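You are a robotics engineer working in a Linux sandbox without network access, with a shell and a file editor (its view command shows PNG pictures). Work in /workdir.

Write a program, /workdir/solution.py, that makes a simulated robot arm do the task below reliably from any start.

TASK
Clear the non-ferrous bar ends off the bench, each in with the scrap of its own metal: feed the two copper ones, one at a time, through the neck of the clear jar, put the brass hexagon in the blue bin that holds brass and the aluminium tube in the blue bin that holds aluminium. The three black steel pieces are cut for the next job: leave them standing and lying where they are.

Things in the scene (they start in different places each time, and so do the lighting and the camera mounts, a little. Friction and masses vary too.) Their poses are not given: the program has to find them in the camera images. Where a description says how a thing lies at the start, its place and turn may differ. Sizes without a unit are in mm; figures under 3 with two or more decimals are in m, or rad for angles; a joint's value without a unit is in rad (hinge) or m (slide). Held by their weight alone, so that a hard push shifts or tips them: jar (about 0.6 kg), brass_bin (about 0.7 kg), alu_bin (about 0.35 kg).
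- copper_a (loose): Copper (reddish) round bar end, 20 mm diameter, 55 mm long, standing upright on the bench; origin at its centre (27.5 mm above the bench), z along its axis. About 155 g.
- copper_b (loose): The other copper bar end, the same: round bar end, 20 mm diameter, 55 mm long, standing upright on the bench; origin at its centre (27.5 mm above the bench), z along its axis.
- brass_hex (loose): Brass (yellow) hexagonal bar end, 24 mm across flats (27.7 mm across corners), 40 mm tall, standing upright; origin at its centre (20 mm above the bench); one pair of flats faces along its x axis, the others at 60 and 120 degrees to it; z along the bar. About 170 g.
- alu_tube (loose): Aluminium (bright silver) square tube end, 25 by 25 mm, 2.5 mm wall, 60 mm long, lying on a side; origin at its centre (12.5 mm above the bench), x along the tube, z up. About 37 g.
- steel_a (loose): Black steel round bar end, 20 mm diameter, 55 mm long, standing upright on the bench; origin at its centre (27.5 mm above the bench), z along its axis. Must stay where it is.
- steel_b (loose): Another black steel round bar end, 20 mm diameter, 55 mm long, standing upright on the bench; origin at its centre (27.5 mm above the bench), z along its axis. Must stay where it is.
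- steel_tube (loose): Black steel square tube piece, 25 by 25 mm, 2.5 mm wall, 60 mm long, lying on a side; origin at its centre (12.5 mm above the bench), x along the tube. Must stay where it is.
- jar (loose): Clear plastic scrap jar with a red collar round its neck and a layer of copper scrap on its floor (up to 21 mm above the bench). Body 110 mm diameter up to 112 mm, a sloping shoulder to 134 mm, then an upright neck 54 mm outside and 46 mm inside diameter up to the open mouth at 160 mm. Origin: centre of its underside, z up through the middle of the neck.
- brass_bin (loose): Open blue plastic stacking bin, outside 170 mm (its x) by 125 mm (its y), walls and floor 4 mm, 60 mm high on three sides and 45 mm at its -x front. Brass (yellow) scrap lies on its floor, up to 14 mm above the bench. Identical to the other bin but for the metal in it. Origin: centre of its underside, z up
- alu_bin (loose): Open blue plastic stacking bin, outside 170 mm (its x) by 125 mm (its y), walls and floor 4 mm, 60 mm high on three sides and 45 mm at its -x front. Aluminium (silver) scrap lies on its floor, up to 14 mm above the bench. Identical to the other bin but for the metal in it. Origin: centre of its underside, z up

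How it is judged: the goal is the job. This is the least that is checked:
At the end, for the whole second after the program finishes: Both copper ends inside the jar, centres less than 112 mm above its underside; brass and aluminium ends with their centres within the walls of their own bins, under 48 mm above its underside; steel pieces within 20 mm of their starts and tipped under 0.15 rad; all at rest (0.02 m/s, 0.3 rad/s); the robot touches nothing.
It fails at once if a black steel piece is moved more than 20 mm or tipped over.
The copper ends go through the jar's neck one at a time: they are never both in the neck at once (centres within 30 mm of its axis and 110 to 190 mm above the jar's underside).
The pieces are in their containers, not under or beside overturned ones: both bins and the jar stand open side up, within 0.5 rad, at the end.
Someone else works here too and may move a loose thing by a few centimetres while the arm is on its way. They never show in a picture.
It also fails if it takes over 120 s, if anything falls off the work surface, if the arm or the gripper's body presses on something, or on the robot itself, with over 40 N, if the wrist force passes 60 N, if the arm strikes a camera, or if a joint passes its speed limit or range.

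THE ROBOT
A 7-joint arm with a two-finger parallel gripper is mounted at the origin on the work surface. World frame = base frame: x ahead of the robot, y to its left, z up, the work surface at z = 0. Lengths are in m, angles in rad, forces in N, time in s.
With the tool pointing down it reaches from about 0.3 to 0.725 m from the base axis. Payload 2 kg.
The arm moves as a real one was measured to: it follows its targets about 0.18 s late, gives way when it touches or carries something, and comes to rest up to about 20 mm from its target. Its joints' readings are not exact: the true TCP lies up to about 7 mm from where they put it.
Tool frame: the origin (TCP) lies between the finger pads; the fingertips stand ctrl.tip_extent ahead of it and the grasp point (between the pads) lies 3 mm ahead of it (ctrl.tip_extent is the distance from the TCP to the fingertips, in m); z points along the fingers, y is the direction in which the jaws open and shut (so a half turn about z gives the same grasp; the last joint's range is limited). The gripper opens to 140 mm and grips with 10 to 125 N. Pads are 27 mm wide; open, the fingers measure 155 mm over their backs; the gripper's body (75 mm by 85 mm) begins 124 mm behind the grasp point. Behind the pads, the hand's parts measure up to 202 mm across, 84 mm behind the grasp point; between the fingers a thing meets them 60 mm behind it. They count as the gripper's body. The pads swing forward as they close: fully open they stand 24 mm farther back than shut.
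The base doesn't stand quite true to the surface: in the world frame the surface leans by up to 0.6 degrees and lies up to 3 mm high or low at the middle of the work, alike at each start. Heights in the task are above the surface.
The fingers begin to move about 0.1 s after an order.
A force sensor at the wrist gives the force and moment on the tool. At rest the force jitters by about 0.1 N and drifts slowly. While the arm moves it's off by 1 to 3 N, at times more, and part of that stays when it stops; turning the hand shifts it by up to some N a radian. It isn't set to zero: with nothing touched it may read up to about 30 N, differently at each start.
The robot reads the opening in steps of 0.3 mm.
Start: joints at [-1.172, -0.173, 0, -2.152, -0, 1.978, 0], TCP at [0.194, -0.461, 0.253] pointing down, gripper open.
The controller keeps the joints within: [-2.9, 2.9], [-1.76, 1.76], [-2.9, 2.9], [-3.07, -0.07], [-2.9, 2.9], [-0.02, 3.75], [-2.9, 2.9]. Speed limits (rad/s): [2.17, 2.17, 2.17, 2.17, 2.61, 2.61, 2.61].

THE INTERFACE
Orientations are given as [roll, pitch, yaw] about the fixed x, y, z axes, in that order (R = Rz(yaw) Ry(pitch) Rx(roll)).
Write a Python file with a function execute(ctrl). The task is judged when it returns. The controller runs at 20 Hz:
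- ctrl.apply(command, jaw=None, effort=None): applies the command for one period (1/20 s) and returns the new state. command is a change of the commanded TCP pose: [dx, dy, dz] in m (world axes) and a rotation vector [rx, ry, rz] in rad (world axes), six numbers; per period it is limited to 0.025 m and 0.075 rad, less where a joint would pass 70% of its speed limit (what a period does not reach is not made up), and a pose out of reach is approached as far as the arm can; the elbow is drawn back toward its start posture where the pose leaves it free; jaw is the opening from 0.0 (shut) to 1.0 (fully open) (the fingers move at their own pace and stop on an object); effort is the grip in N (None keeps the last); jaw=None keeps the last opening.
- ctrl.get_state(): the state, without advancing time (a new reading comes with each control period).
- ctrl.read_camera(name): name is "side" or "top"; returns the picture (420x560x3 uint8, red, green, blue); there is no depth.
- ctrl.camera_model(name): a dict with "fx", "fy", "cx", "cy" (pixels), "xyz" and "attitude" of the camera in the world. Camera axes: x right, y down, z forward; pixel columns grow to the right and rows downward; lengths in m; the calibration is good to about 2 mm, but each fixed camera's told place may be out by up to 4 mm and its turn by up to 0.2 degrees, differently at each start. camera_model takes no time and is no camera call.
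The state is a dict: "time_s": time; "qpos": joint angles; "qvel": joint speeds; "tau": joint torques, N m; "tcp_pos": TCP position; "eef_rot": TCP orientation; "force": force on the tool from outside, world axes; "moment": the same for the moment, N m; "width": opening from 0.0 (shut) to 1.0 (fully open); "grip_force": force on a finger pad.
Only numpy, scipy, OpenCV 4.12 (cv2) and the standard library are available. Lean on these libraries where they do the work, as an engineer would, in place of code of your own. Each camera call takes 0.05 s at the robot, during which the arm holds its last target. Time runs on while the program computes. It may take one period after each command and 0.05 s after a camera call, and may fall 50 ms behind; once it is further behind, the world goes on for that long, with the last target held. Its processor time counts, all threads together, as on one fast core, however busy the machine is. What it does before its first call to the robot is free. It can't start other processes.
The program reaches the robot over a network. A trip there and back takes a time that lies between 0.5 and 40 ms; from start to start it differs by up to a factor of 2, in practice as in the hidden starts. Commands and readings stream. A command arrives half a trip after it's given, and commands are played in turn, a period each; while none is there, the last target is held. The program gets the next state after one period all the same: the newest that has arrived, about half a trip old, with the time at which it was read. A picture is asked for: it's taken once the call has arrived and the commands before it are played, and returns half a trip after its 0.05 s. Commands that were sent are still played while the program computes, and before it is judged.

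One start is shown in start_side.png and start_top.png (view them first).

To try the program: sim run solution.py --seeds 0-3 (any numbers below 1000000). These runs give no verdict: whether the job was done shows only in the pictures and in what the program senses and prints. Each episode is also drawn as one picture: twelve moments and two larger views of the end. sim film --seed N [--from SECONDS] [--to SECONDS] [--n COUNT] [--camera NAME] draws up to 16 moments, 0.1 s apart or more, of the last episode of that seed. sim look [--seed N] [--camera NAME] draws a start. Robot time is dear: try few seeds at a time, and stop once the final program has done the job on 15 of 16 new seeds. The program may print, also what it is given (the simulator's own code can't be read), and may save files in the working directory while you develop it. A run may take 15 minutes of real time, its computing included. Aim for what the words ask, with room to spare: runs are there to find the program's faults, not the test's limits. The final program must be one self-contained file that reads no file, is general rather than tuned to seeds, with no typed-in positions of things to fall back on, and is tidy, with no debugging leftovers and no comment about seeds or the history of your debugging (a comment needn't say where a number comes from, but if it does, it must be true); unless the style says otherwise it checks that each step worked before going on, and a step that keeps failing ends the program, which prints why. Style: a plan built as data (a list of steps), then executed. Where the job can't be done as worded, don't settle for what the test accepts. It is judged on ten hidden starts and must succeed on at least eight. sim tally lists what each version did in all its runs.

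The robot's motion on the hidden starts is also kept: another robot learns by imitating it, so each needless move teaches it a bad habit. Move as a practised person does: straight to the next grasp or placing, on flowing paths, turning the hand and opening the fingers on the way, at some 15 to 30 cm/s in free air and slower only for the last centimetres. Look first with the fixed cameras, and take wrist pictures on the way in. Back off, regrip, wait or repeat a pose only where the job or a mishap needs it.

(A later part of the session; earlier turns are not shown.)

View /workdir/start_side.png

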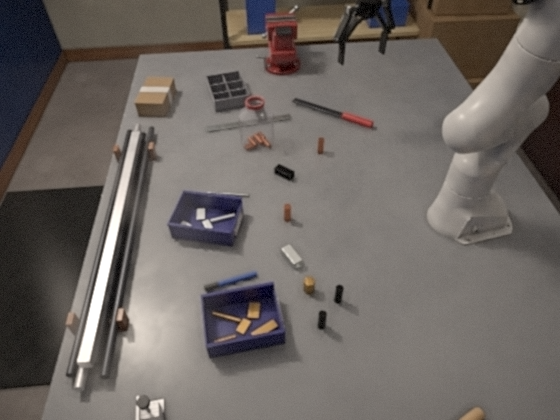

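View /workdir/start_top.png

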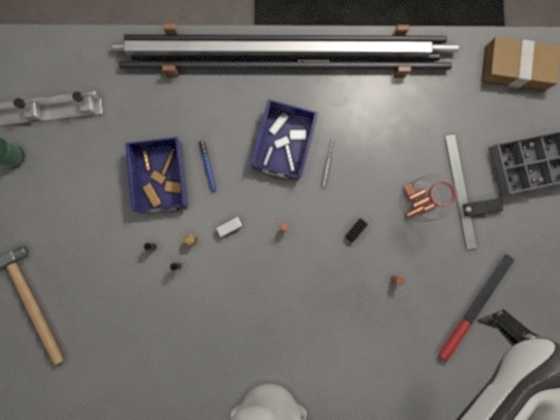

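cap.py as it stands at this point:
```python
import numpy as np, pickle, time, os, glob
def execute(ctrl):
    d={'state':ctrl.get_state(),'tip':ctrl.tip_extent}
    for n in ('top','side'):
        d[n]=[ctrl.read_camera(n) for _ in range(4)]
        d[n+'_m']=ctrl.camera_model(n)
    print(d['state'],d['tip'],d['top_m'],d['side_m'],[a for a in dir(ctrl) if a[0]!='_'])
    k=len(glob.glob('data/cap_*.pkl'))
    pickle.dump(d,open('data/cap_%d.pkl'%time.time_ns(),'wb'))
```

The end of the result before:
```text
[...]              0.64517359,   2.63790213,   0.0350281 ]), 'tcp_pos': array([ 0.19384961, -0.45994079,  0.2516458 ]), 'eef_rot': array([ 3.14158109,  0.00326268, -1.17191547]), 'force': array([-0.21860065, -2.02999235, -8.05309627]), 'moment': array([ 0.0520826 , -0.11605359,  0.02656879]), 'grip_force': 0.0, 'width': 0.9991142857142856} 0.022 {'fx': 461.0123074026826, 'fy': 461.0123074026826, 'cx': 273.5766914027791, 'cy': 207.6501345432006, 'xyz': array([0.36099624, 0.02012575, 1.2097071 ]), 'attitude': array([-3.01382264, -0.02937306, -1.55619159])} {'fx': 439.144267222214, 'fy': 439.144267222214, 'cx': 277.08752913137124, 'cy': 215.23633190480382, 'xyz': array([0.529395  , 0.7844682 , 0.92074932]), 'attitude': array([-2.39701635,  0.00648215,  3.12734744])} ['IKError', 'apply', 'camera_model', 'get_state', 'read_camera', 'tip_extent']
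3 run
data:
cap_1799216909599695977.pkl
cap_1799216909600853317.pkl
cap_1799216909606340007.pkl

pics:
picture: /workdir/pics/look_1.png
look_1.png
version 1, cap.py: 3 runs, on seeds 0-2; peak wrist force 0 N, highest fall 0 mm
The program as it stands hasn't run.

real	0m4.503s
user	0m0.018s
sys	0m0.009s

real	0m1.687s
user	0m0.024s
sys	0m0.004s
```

```bash
cd /workdir; rm data/*; cat > cap.py <<'E'
import numpy as np, pickle, time
def execute(ctrl):
    d={'state':ctrl.get_state(),'tip':ctrl.tip_extent}
    for n in ('top','side'):
        d[n]=[ctrl.read_camera(n) for _ in range(4)]
        d[n+'_m']=ctrl.camera_model(n)
    f='data/cap_%d.pkl'%time.time_ns()
    print('FILE',f, ctrl.get_state()['time_s'])
    pickle.dump(d,open(f,'wb'))
E
sim run cap.py --seeds 0-19 > cap.log; python3 - <<'E'
import re,os
t=open('cap.log').read()
for s,f in re.findall(r'seed (\d+):.*?FILE (\S+)',t,re.S): os.rename(f,'data/s%s.pkl'%s)
import pickle,cv2,numpy as np
for n in ('top','side'):
  for k in range(2):
    ims=[pickle.load(open('data/s%d.pkl'%s,'rb'))[n][0] for s in range(9*k,9*k+9)]
    cv2.imwrite('m_%s%d.png'%(n,k),np.vstack([np.hstack(ims[i*3:i*3+3]) for i in range(3)])[...,::-1])
E
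tail -5 cap.log; ls data
```

View /workdir/m_top0.png

View /workdir/m_side0.png

View /workdir/m_top1.png

View /workdir/m_side1.png

```text
seed 19: ran (1.71 s)
  peaks (forces smoothed over 0.04 s; joint_speed as a share of its limit): {'wrist_N': 0.1, 'joint_speed': 0.0}
  printed:
    FILE data/cap_1799216953088548375.pkl 0.4083
20 run
s0.pkl
s1.pkl
s10.pkl
s11.pkl
s12.pkl
s13.pkl
s14.pkl
s15.pkl
s16.pkl
s17.pkl
s18.pkl
s19.pkl
s2.pkl
s3.pkl
s4.pkl
s5.pkl
s6.pkl
s7.pkl
s8.pkl
s9.pkl
```

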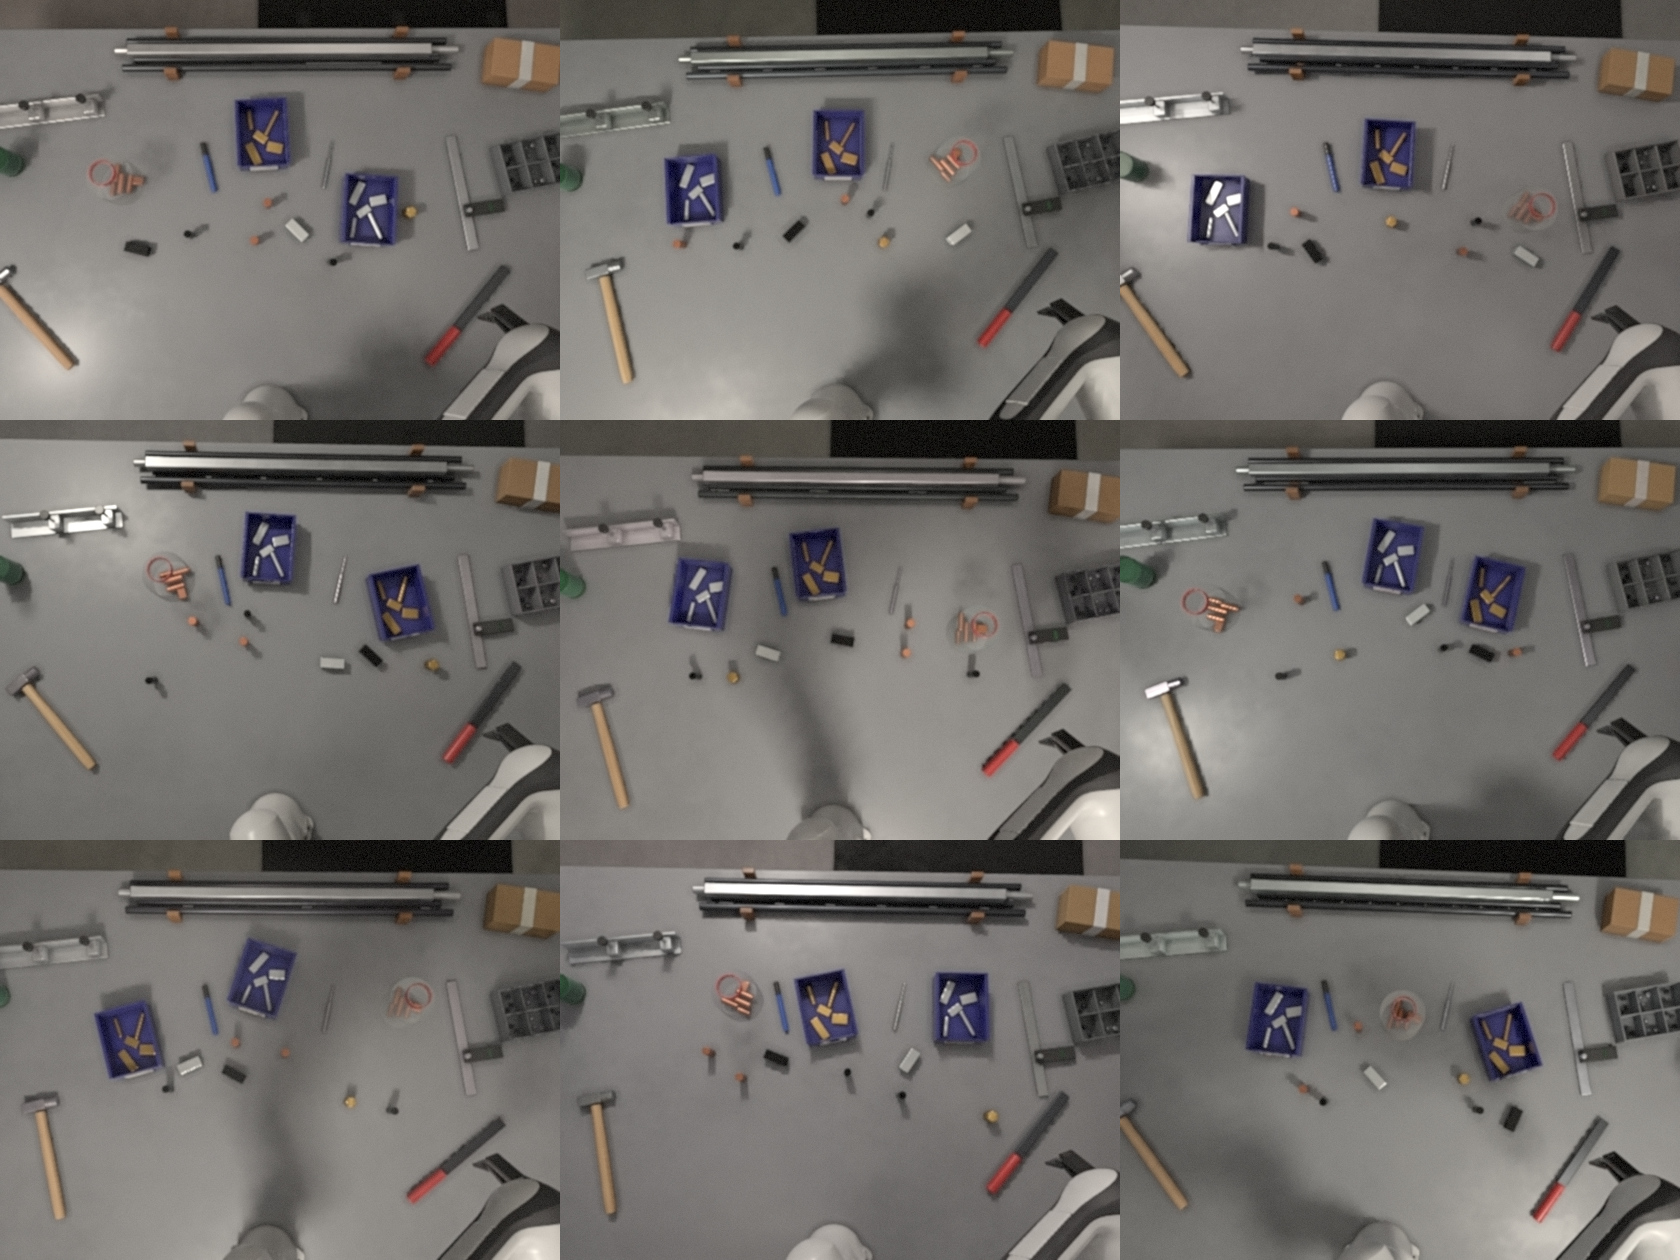

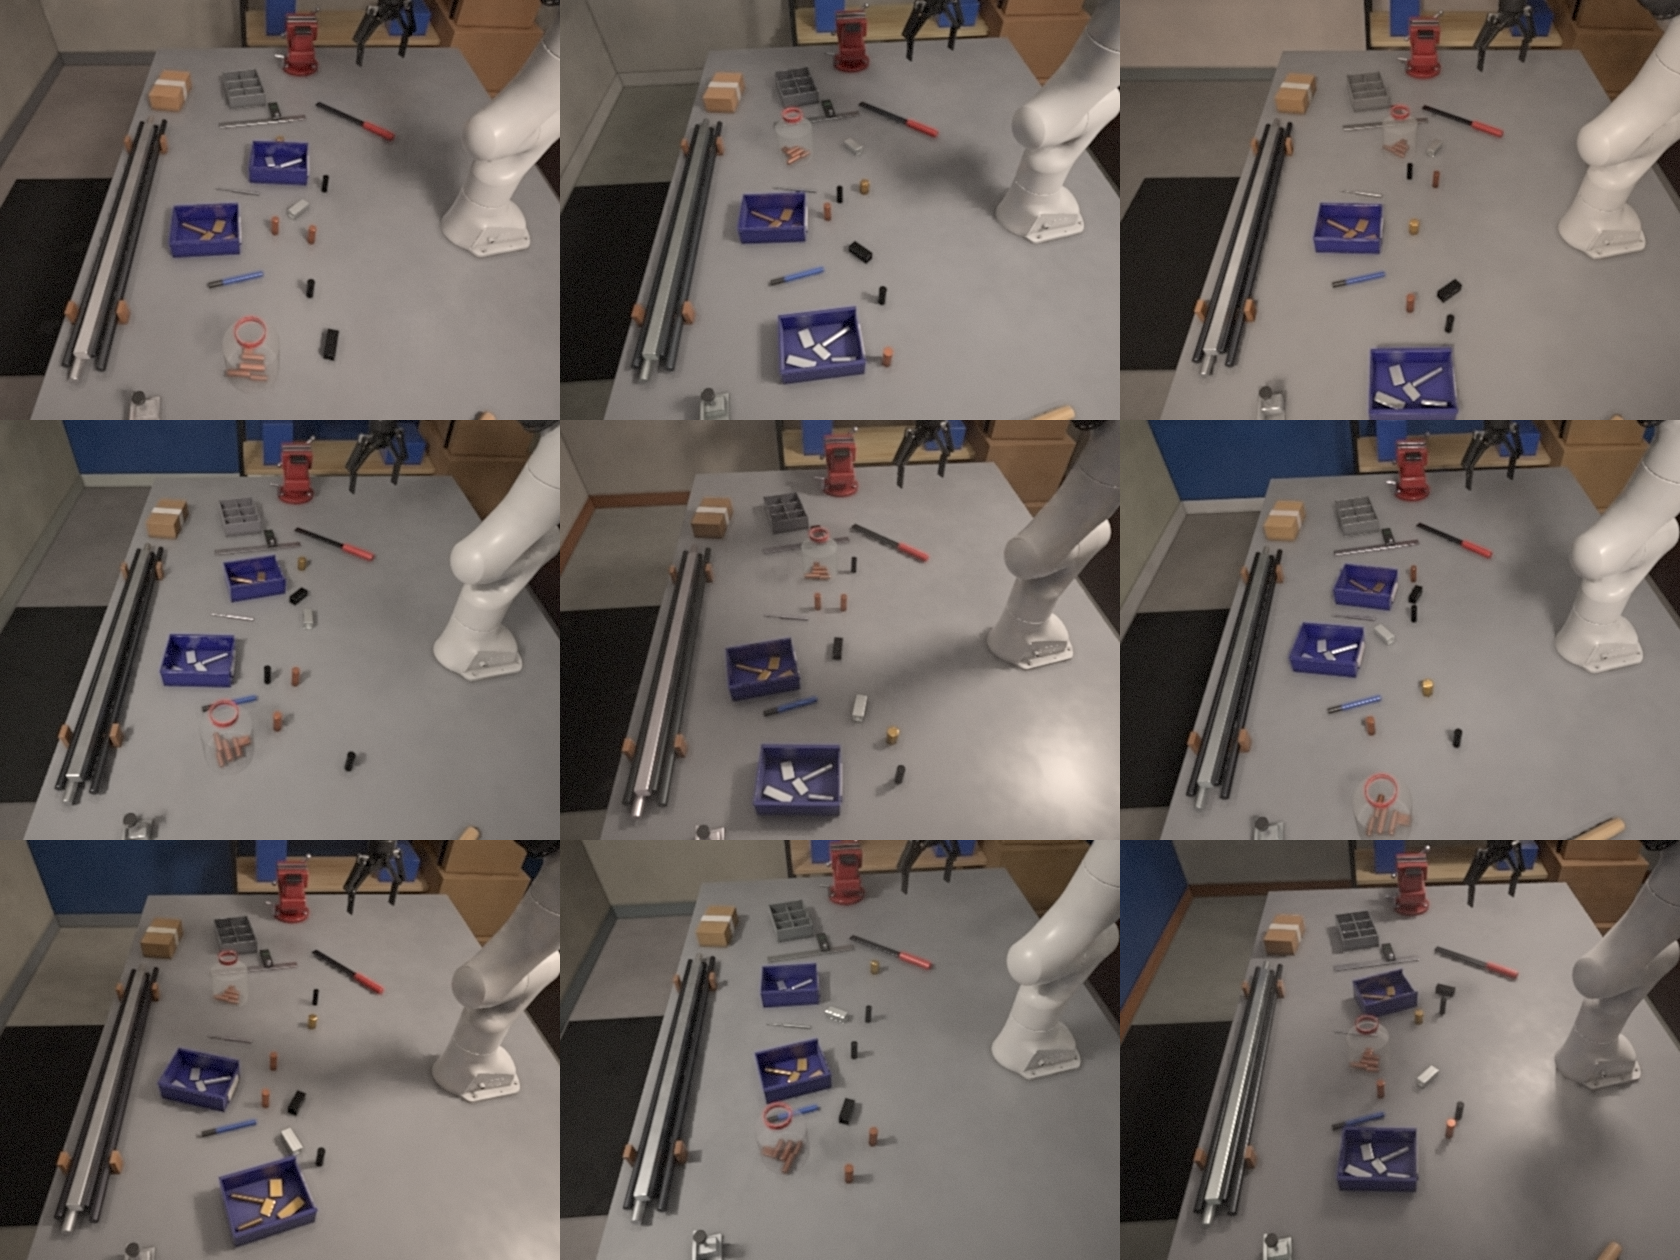

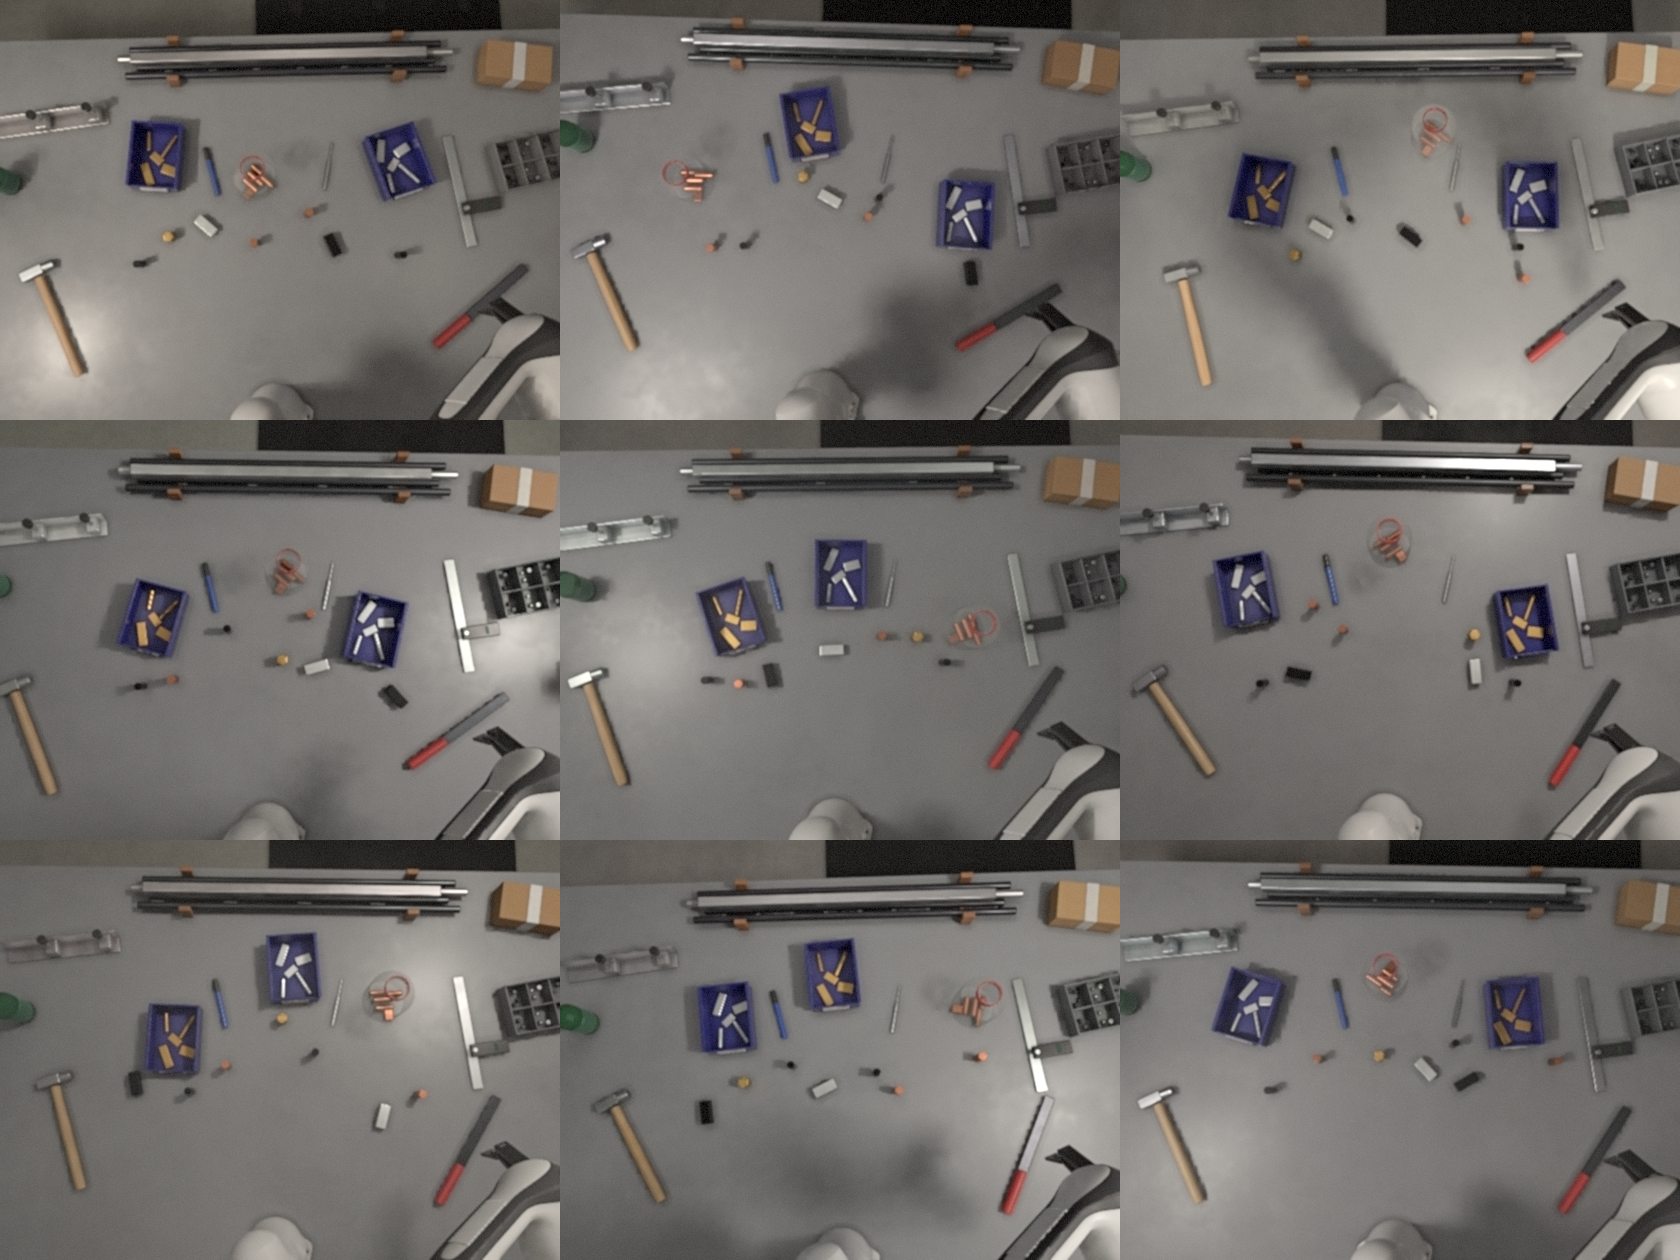

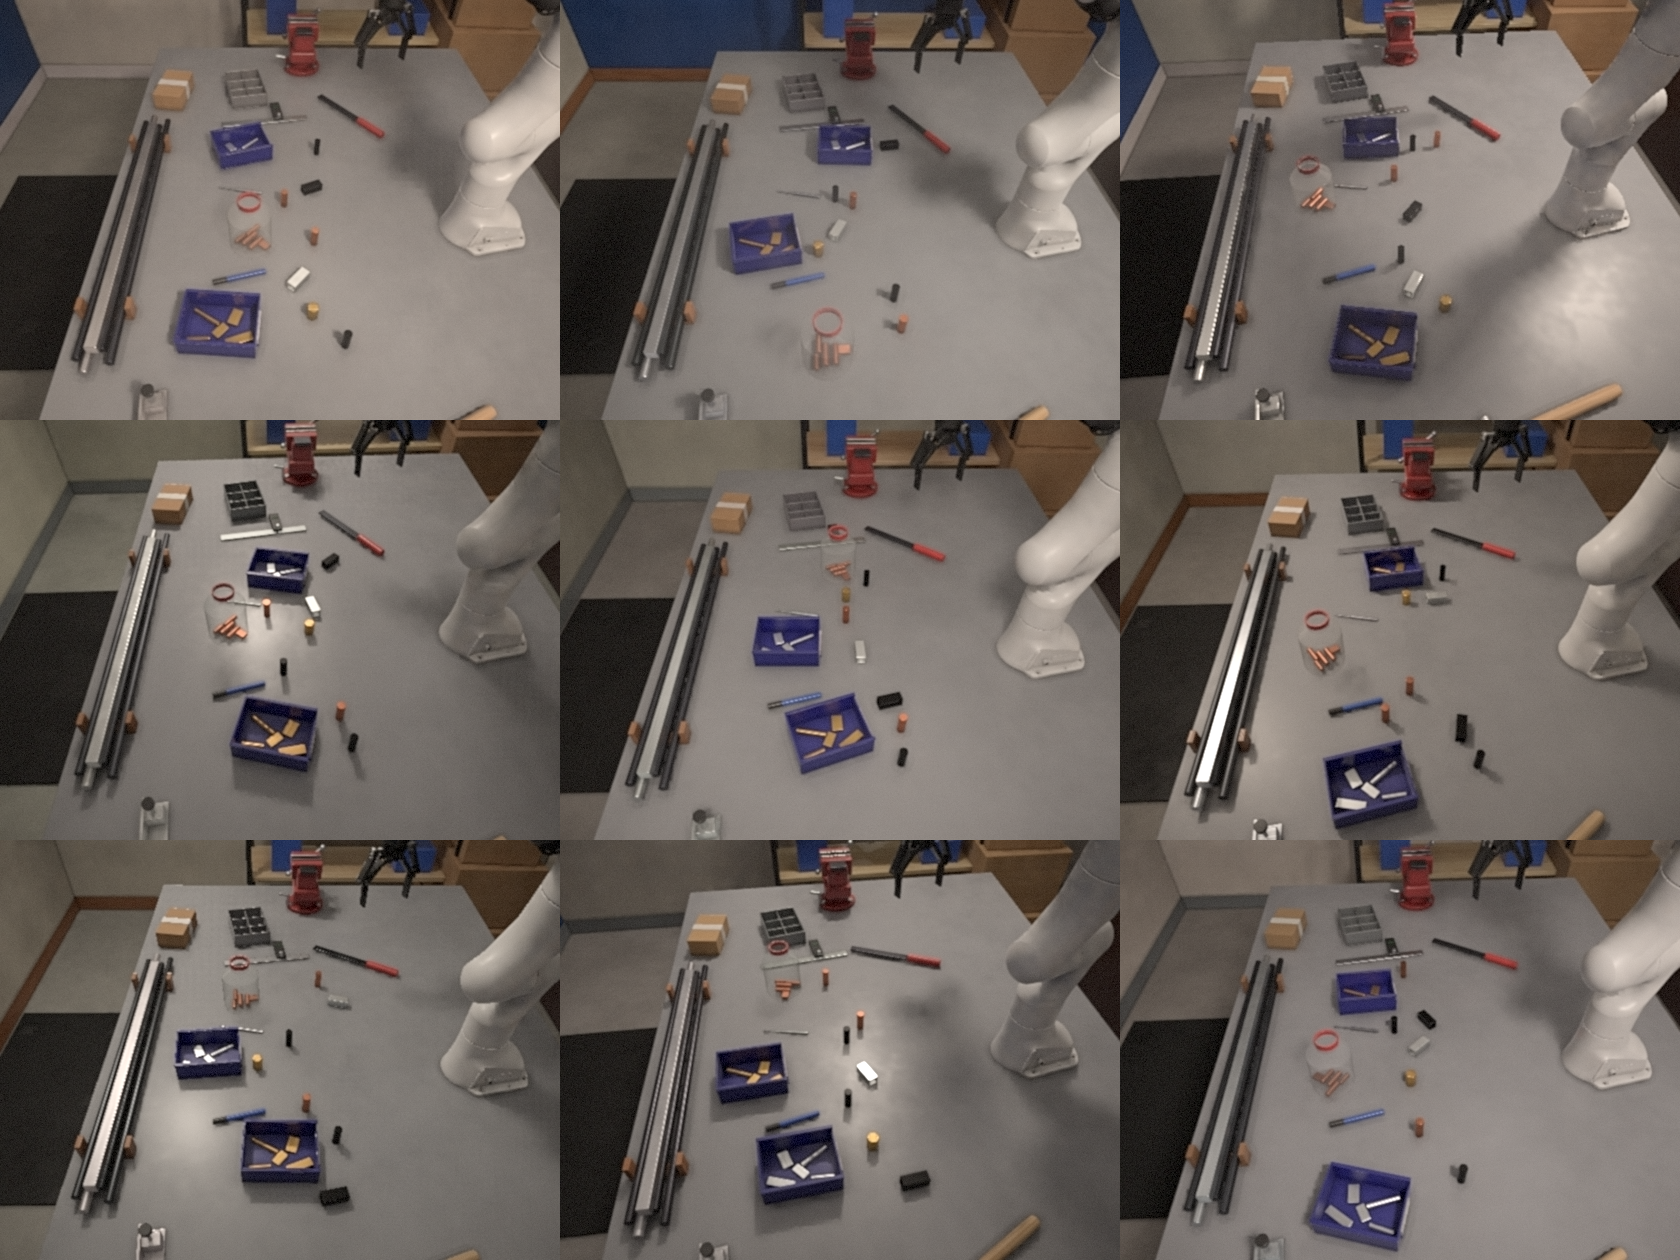

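```bash
cd /workdir; cat > zoom.py <<'E'
import pickle,cv2,numpy as np,sys
n=sys.argv[1]; out=[]
for s in sys.argv[2:]:
    d=pickle.load(open('data/s%s.pkl'%s,'rb'))
    im=d[n][0]
    c=im[100:300,70:470] if n=='top' else im[90:420,160:380]
    out.append(cv2.resize(c,None,fx=4 if n=='top' else 3.5,fy=4 if n=='top' else 3.5,interpolation=cv2.INTER_CUBIC))
    print(np.std(np.array(d[n],float),axis=0,ddof=1).mean())
cv2.imwrite('z_%s.png'%n,(np.vstack(out) if n=='top' else np.hstack(out))[...,::-1])
E
python3 zoom.py top 12 2; python3 zoom.py side 12 2
```

View /workdir/z_top.png

View /workdir/z_side.png

```text
1.9264299443920483
1.9570599527732728
2.1594014768760066
1.9906779643991324
```

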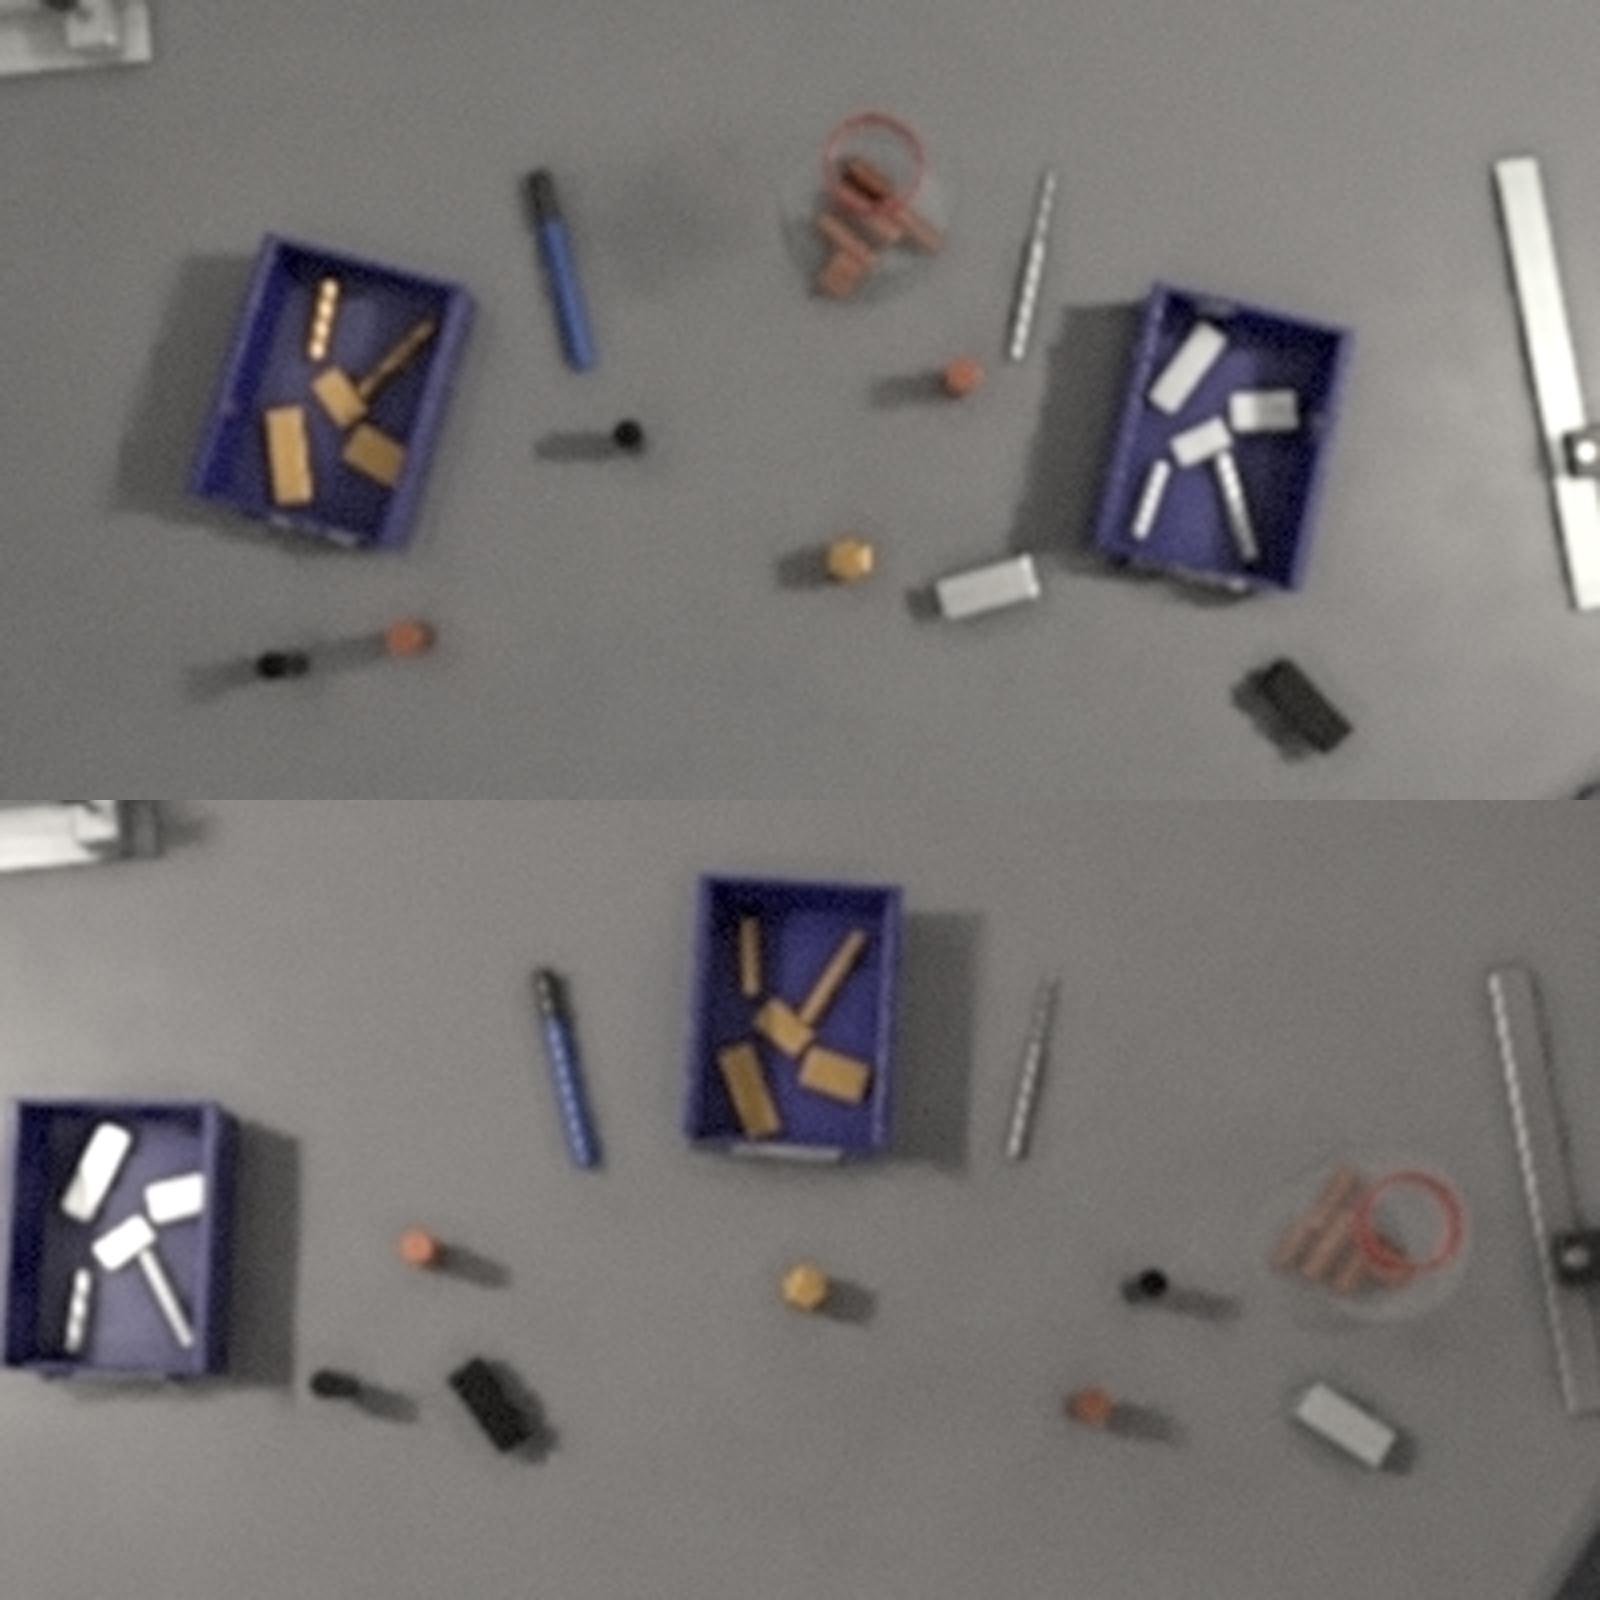

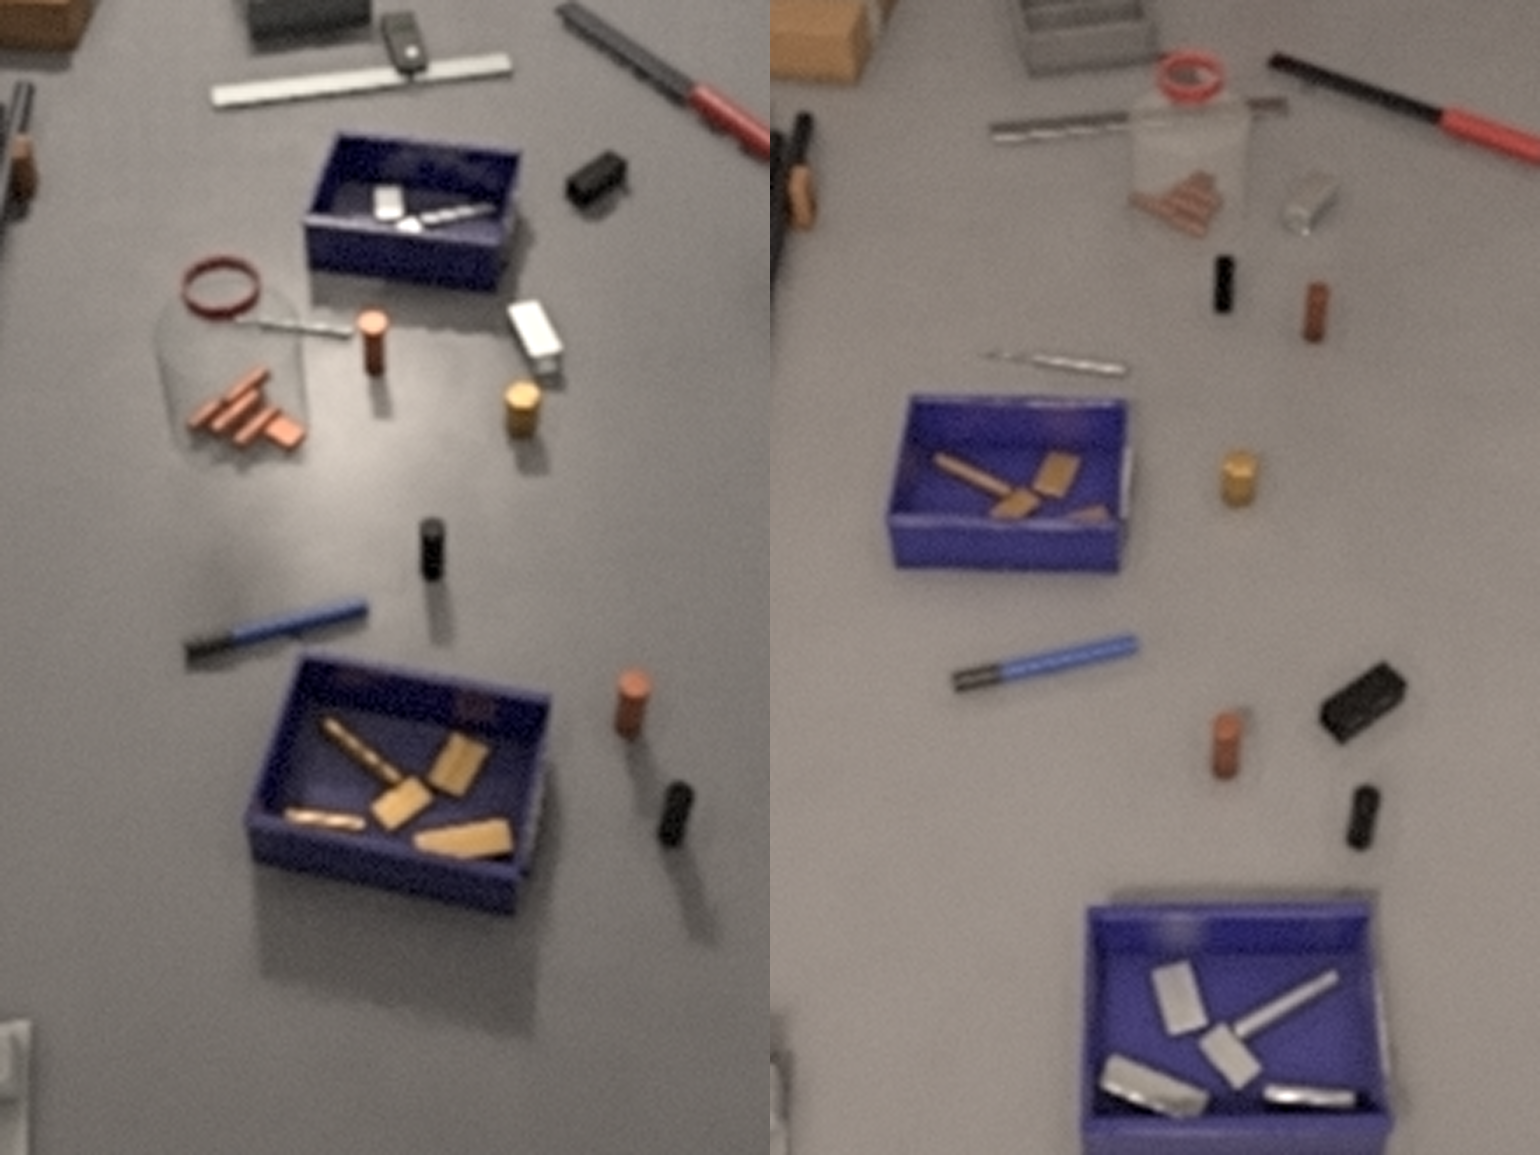

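```bash
cd /workdir; cat > feat.py <<'E'
import pickle,cv2,numpy as np,sys
rows=[]
for s in (12,6,16,8):
    d=pickle.load(open('data/s%s.pkl'%s,'rb'))
    im=d['top'][0][100:300,70:470].astype(np.float32)
    wb=np.median(im.reshape(-1,3),0); print(wb)
    im=im/wb; R,G,B=cv2.split(im); m=im.mean(2)+0.15
    rows.append(np.hstack([(R-B)/m*200+30,((R-G)-1.5*(G-B))/m*300+60,((G-B)-0.6*(R-G))/m*400+100,im.mean(2)*120]))
rows2=[]
for s in (12,6,16,8):
    d=pickle.load(open('data/s%s.pkl'%s,'rb'))
    im=d['side'][0][90:350,70:470].astype(np.float32)
    wb=np.median(im.reshape(-1,3),0); print(wb)
    im=im/wb; R,G,B=cv2.split(im); m=im.mean(2)+0.15
    rows2.append(np.hstack([(R-B)/m*200+30,((R-G)-1.5*(G-B))/m*300+60,((G-B)-0.6*(R-G))/m*400+100,im.mean(2)*120]))
cv2.imwrite('f.png',np.clip(np.vstack(rows+rows2[:3]),0,255).astype(np.uint8))
E
python3 feat.py
```

View /workdir/f.png

```text
[122. 119. 117.]
[126. 122. 119.]
[126. 123. 121.]
[116. 113. 110.]
[124. 118. 113.]
[130.  120.5 115. ]
[124. 118. 113.]
[121. 113. 108.]
```

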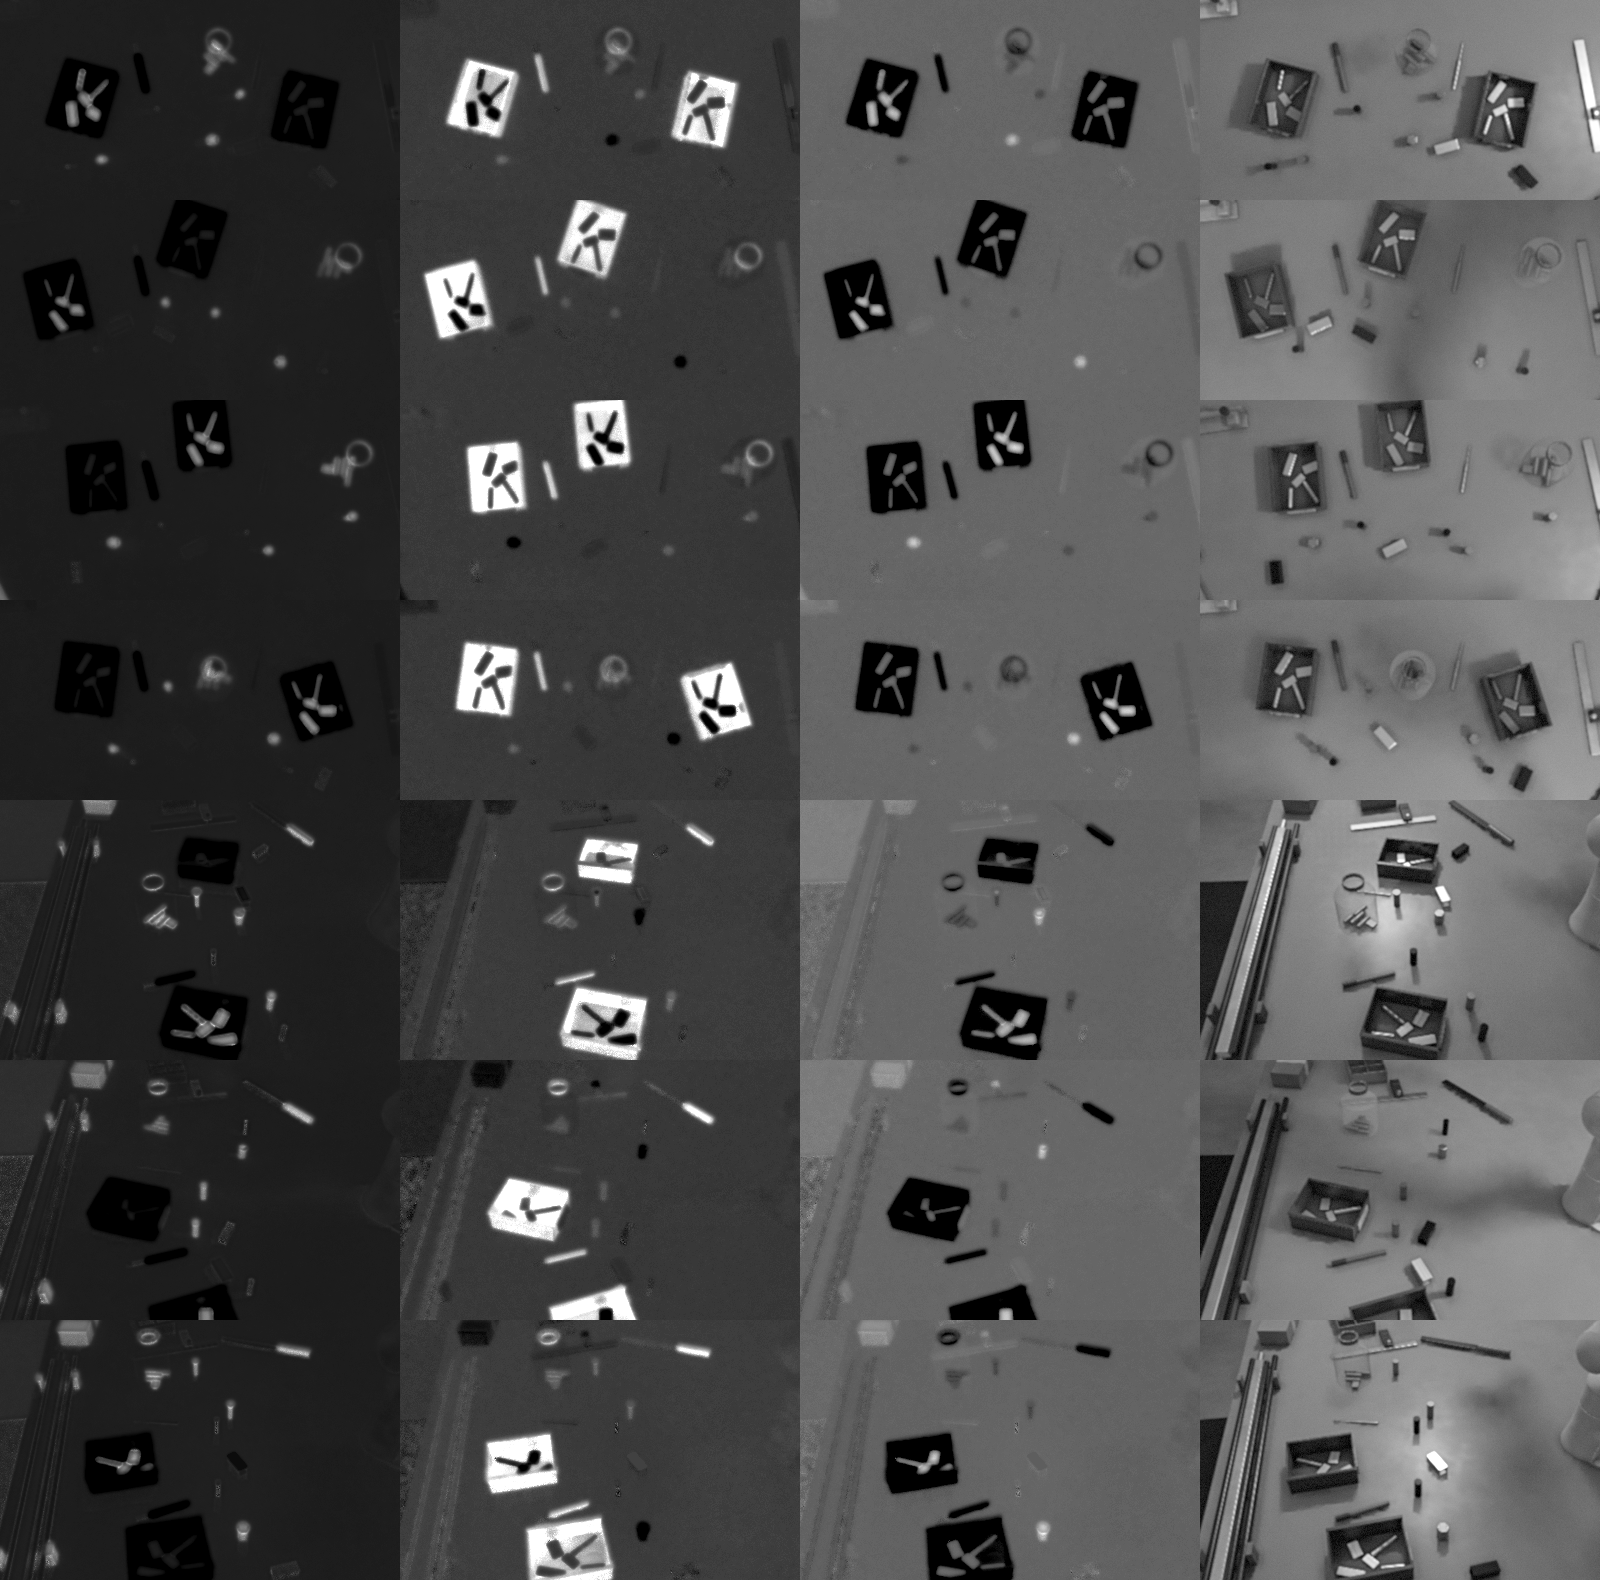

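```bash
cd /workdir; cat > perc.py <<'E'
import itertools
from dataclasses import dataclass, field

import cv2
import numpy as np
from scipy.interpolate import BSpline
from scipy.optimize import least_squares
from scipy.spatial.transform import Rotation
from scipy.special import ndtr

cv2.setNumThreads(1)

# ---------------------------------------------------------------- the things

def regular(n, radius, phase=0.0):
    angles = phase + np.arange(n) * 2 * np.pi / n
    return radius * np.c_[np.cos(angles), np.sin(angles)]


def rectangle(length, width):
    return np.array([[1, 1], [-1, 1], [-1, -1], [1, -1]]) * [length / 2, width / 2]


def turn(yaw):
    return np.array([[np.cos(yaw), -np.sin(yaw)], [np.sin(yaw), np.cos(yaw)]])


def wrap(angle, period):
    return (angle + period / 2) % period - period / 2


def bench_z(xy):
    """Height of the bench in the world frame."""
    return 0.0 * np.asarray(xy)[..., 0]


@dataclass(frozen=True)
class Kind:
    """An upright prism, and the picture channel in which it stands out."""
    outline: np.ndarray
    bottom: float
    top: float
    channel: str
    contrast: float          # least contrast with the bench in that channel
    symmetry: float = 0.0    # turn after which it looks the same; 0 if that isn't fitted
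    bore: float = 0.0        # inside radius, for a ring


COPPER = Kind(regular(12, 0.0102), 0.0, 0.055, "copper", 0.10)
BRASS = Kind(regular(12, 0.0129), 0.0, 0.040, "brass", 0.10)
ALU = Kind(rectangle(0.060, 0.025), 0.0, 0.025, "bright", 0.08, np.pi)
STEEL_ROD = Kind(regular(12, 0.0102), 0.0, 0.055, "dark", 0.25)
STEEL_TUBE = Kind(rectangle(0.060, 0.025), 0.0, 0.025, "dark", 0.25, np.pi)
COLLAR = Kind(regular(16, 0.030), 0.146, 0.158, "red", 0.10, bore=0.027)
BIN = Kind(rectangle(0.170, 0.125), 0.0, 0.060, "blue", 0.30, np.pi)


def corners(kind, pose, lift=0.0):
    """Lower and upper corners of a prism standing at pose (x, y, yaw)."""
    xy = kind.outline @ turn(pose[2]).T + pose[:2]
    floor = bench_z(pose[:2]) + lift
    return np.vstack([np.c_[xy, np.full(len(xy), floor + z)] for z in (kind.bottom, kind.top)])


# ---------------------------------------------------------------- vision

class Camera:
    def __init__(self, model):
        self.focal = np.array([model["fx"], model["fy"]])
        self.centre = np.array([model["cx"], model["cy"]])
        self.xyz = np.array(model["xyz"], float)
        self.rot = Rotation.from_euler("xyz", model["attitude"]).as_matrix()

    def project(self, points):
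        local = (np.asarray(points) - self.xyz) @ self.rot
        return local[..., :2] / local[..., 2:] * self.focal + self.centre

    def ground(self, pixel, height):
        """Where a pixel's ray is at the given height above the bench."""
        ray = self.rot @ np.append((np.asarray(pixel) - self.centre) / self.focal, 1.0)
        point = self.xyz
        for _ in range(2):
            point = self.xyz + ray * (height + bench_z(point[:2]) - self.xyz[2]) / ray[2]
        return point[:2]


class Picture:
    """One picture, balanced so that the bench is grey, with a channel for each material."""

    def __init__(self, camera, rgb):
        self.camera = camera
        grid = np.mgrid[0.25:0.7:0.02, -0.45:0.45:0.02, 0:1].reshape(3, -1).T
        u, v = np.clip(camera.project(grid), 0, np.array(rgb.shape[1::-1]) - 1).astype(int).T
        balanced = rgb.astype(np.float32) / np.median(rgb[v, u], axis=0).astype(np.float32)
        self.r, self.g, self.b = cv2.split(balanced)
        self.free = np.ones(rgb.shape[:2], np.uint8)
        self.channels = {}

    def channel(self, name):
        if name not in self.channels:
            self.channels[name] = self.compute(name)
        return self.channels[name]

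    def compute(self, name):
        r, g, b = self.r, self.g, self.b
        if name == "copper":
            return np.maximum((r - g) - 2 * np.maximum(g - b - (r - g), 0), 0)
        if name == "brass":
            return np.maximum((g - b) - 0.45 * np.abs(r - g), 0)
        if name == "red":
            return np.maximum((r - g) - 2 * np.maximum(g - b, 0), 0)
        if name == "blue":
            return np.clip(3 * (b - g - 2 * np.maximum(g - r, 0)) / (b + 0.1), 0, 1)
        grey = (r + g + b) / 3
        if name == "bright":
            return grey
        small = cv2.resize(np.clip(grey * 100, 1, 255).astype(np.uint8), None, fx=0.25, fy=0.25,
                           interpolation=cv2.INTER_AREA)
        bench = cv2.medianBlur(cv2.dilate(small, np.ones((3, 3), np.uint8)), 11)
        return np.clip(0.8 - 100 * grey / cv2.resize(bench, grey.shape[::-1]), 0, 0.6)


def soft_mask(polygon, pixels, blur):
    """How far each pixel is covered by the blurred convex hull of some image points."""
    hull = polygon[cv2.convexHull(polygon.astype(np.float32), returnPoints=False)[:, 0]]
    edges = np.roll(hull, -1, axis=0) - hull
    normals = edges[:, ::-1] * [1, -1] / (np.hypot(*edges.T)[:, None] + 1e-9)
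    return ndtr(((normals * hull).sum(1)[:, None] - normals @ pixels.T).min(0) / blur)


def render(camera, kind, pose, pixels, lift=0.0):
    """Soft masks of the parts of a thing that may differ in shade."""
    blur = 0.9 if kind.channel in ("bright", "dark") else 1.4
    points = corners(kind, pose, lift)
    image = camera.project(points)
    n = len(kind.outline)
    whole = soft_mask(image, pixels, blur)
    if kind.bore:
        points[:, :2] = pose[:2] + (points[:, :2] - pose[:2]) * kind.bore / kind.outline[0, 0]
        image = camera.project(points)
        return [whole - np.minimum(soft_mask(image[:n], pixels, blur), soft_mask(image[n:], pixels, blur))]
    if kind is BIN:
        return [whole]
    top = soft_mask(image[n:], pixels, blur)
    return [top, np.maximum(whole - top, 0)]


def window(picture, points, margin):
    """Pixel bounds (left, top, right, bottom) round some world points."""
    image = picture.camera.project(points)
    size = picture.free.shape[::-1]
    low = np.clip(np.floor(image.min(0) - margin), 0, size).astype(int)
    high = np.clip(np.ceil(image.max(0) + margin + 1), 0, size).astype(int)
    return (*low, *high)


@dataclass
class Sighting:
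    pose: np.ndarray
    match: float       # share of the variance round the thing that its model explains
    contrast: float
    seen: float        # share of the thing that nothing hides


def fit(picture, kind, pose, lift=0.0, iterations=10):
    """Refine a pose until the rendered thing best explains the picture round it."""
    pose = np.array(pose, float)
    left, top, right, bottom = window(picture, corners(kind, pose, lift), 4)
    step = 2 if kind is BIN else 1
    v, u = np.mgrid[top:bottom:step, left:right:step].reshape(2, -1)
    pixels = np.c_[u, v].astype(float)
    if len(u) < 30:
        return Sighting(pose, 0.0, 0.0, 0.0)
    cover = sum(render(picture.camera, kind, pose, pixels, lift))
    free = picture.free[v, u] > 0
    seen = cover[free].sum() / (cover.sum() + 1e-9)
    if seen < 0.3:
        return Sighting(pose, 0.0, 0.0, seen)
    pixels, values = pixels[free], picture.channel(kind.channel)[v[free], u[free]]
    scale = np.array([0.001, 0.001, 0.03])[:3 if kind.symmetry else 2]

    def posed(change):
        moved = pose.copy()
        moved[:len(scale)] += change * scale
        return moved

    def explain(change):
        basis = np.column_stack([*render(picture.camera, kind, posed(change), pixels, lift), np.ones(len(values))])
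        shades = np.linalg.solve(basis.T @ basis + 1e-2 * np.eye(basis.shape[1]), basis.T @ values)
        return basis @ shades - values, shades[0]

    change = least_squares(lambda c: explain(c - 1)[0], np.ones(len(scale)), diff_step=0.05,
                           xtol=0.02, ftol=1e-3, max_nfev=iterations, x_scale=3.0).x - 1
    residual, contrast = explain(change)
    return Sighting(posed(change), 1 - residual.var() / (values.var() + 1e-9), contrast, seen)


def template(picture, kind, pose):
    """The thing's look at a pose, and the pixel at which that picture starts."""
    left, top, right, bottom = window(picture, corners(kind, pose), 3)
    v, u = np.mgrid[top:bottom, left:right]
    parts = render(picture.camera, kind, pose, np.c_[u.ravel(), v.ravel()].astype(float))
    return (parts[0] + 0.5 * sum(parts[1:])).reshape(u.shape).astype(np.float32), np.array([left, top])
E
cat > det.py <<'E'
from perc import *

def in_reach(xy):
    return 0.29 < np.hypot(*xy) < 0.76 and xy[0] > 0.15

def hide(picture, points, grow=1):
    hull = cv2.convexHull(np.round(picture.camera.project(points)).astype(np.int32))
    cv2.fillConvexPoly(picture.free, hull, 0)
    if grow: cv2.polylines(picture.free, [hull], True, 0, 2*grow)

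def candidates(picture, kind, region, count):
    """Rough poses of the best matches for a kind, from a picture straightened onto the plane of its top."""
    cell = 0.005 if kind is BIN else 0.0025
    (x0, x1), (y0, y1) = region
    pad = np.abs(kind.outline).max() * 1.3 + 0.012
    xs, ys = np.arange(x0 - pad, x1 + pad, cell), np.arange(y0 - pad, y1 + pad, cell)
    return
E
echo
```

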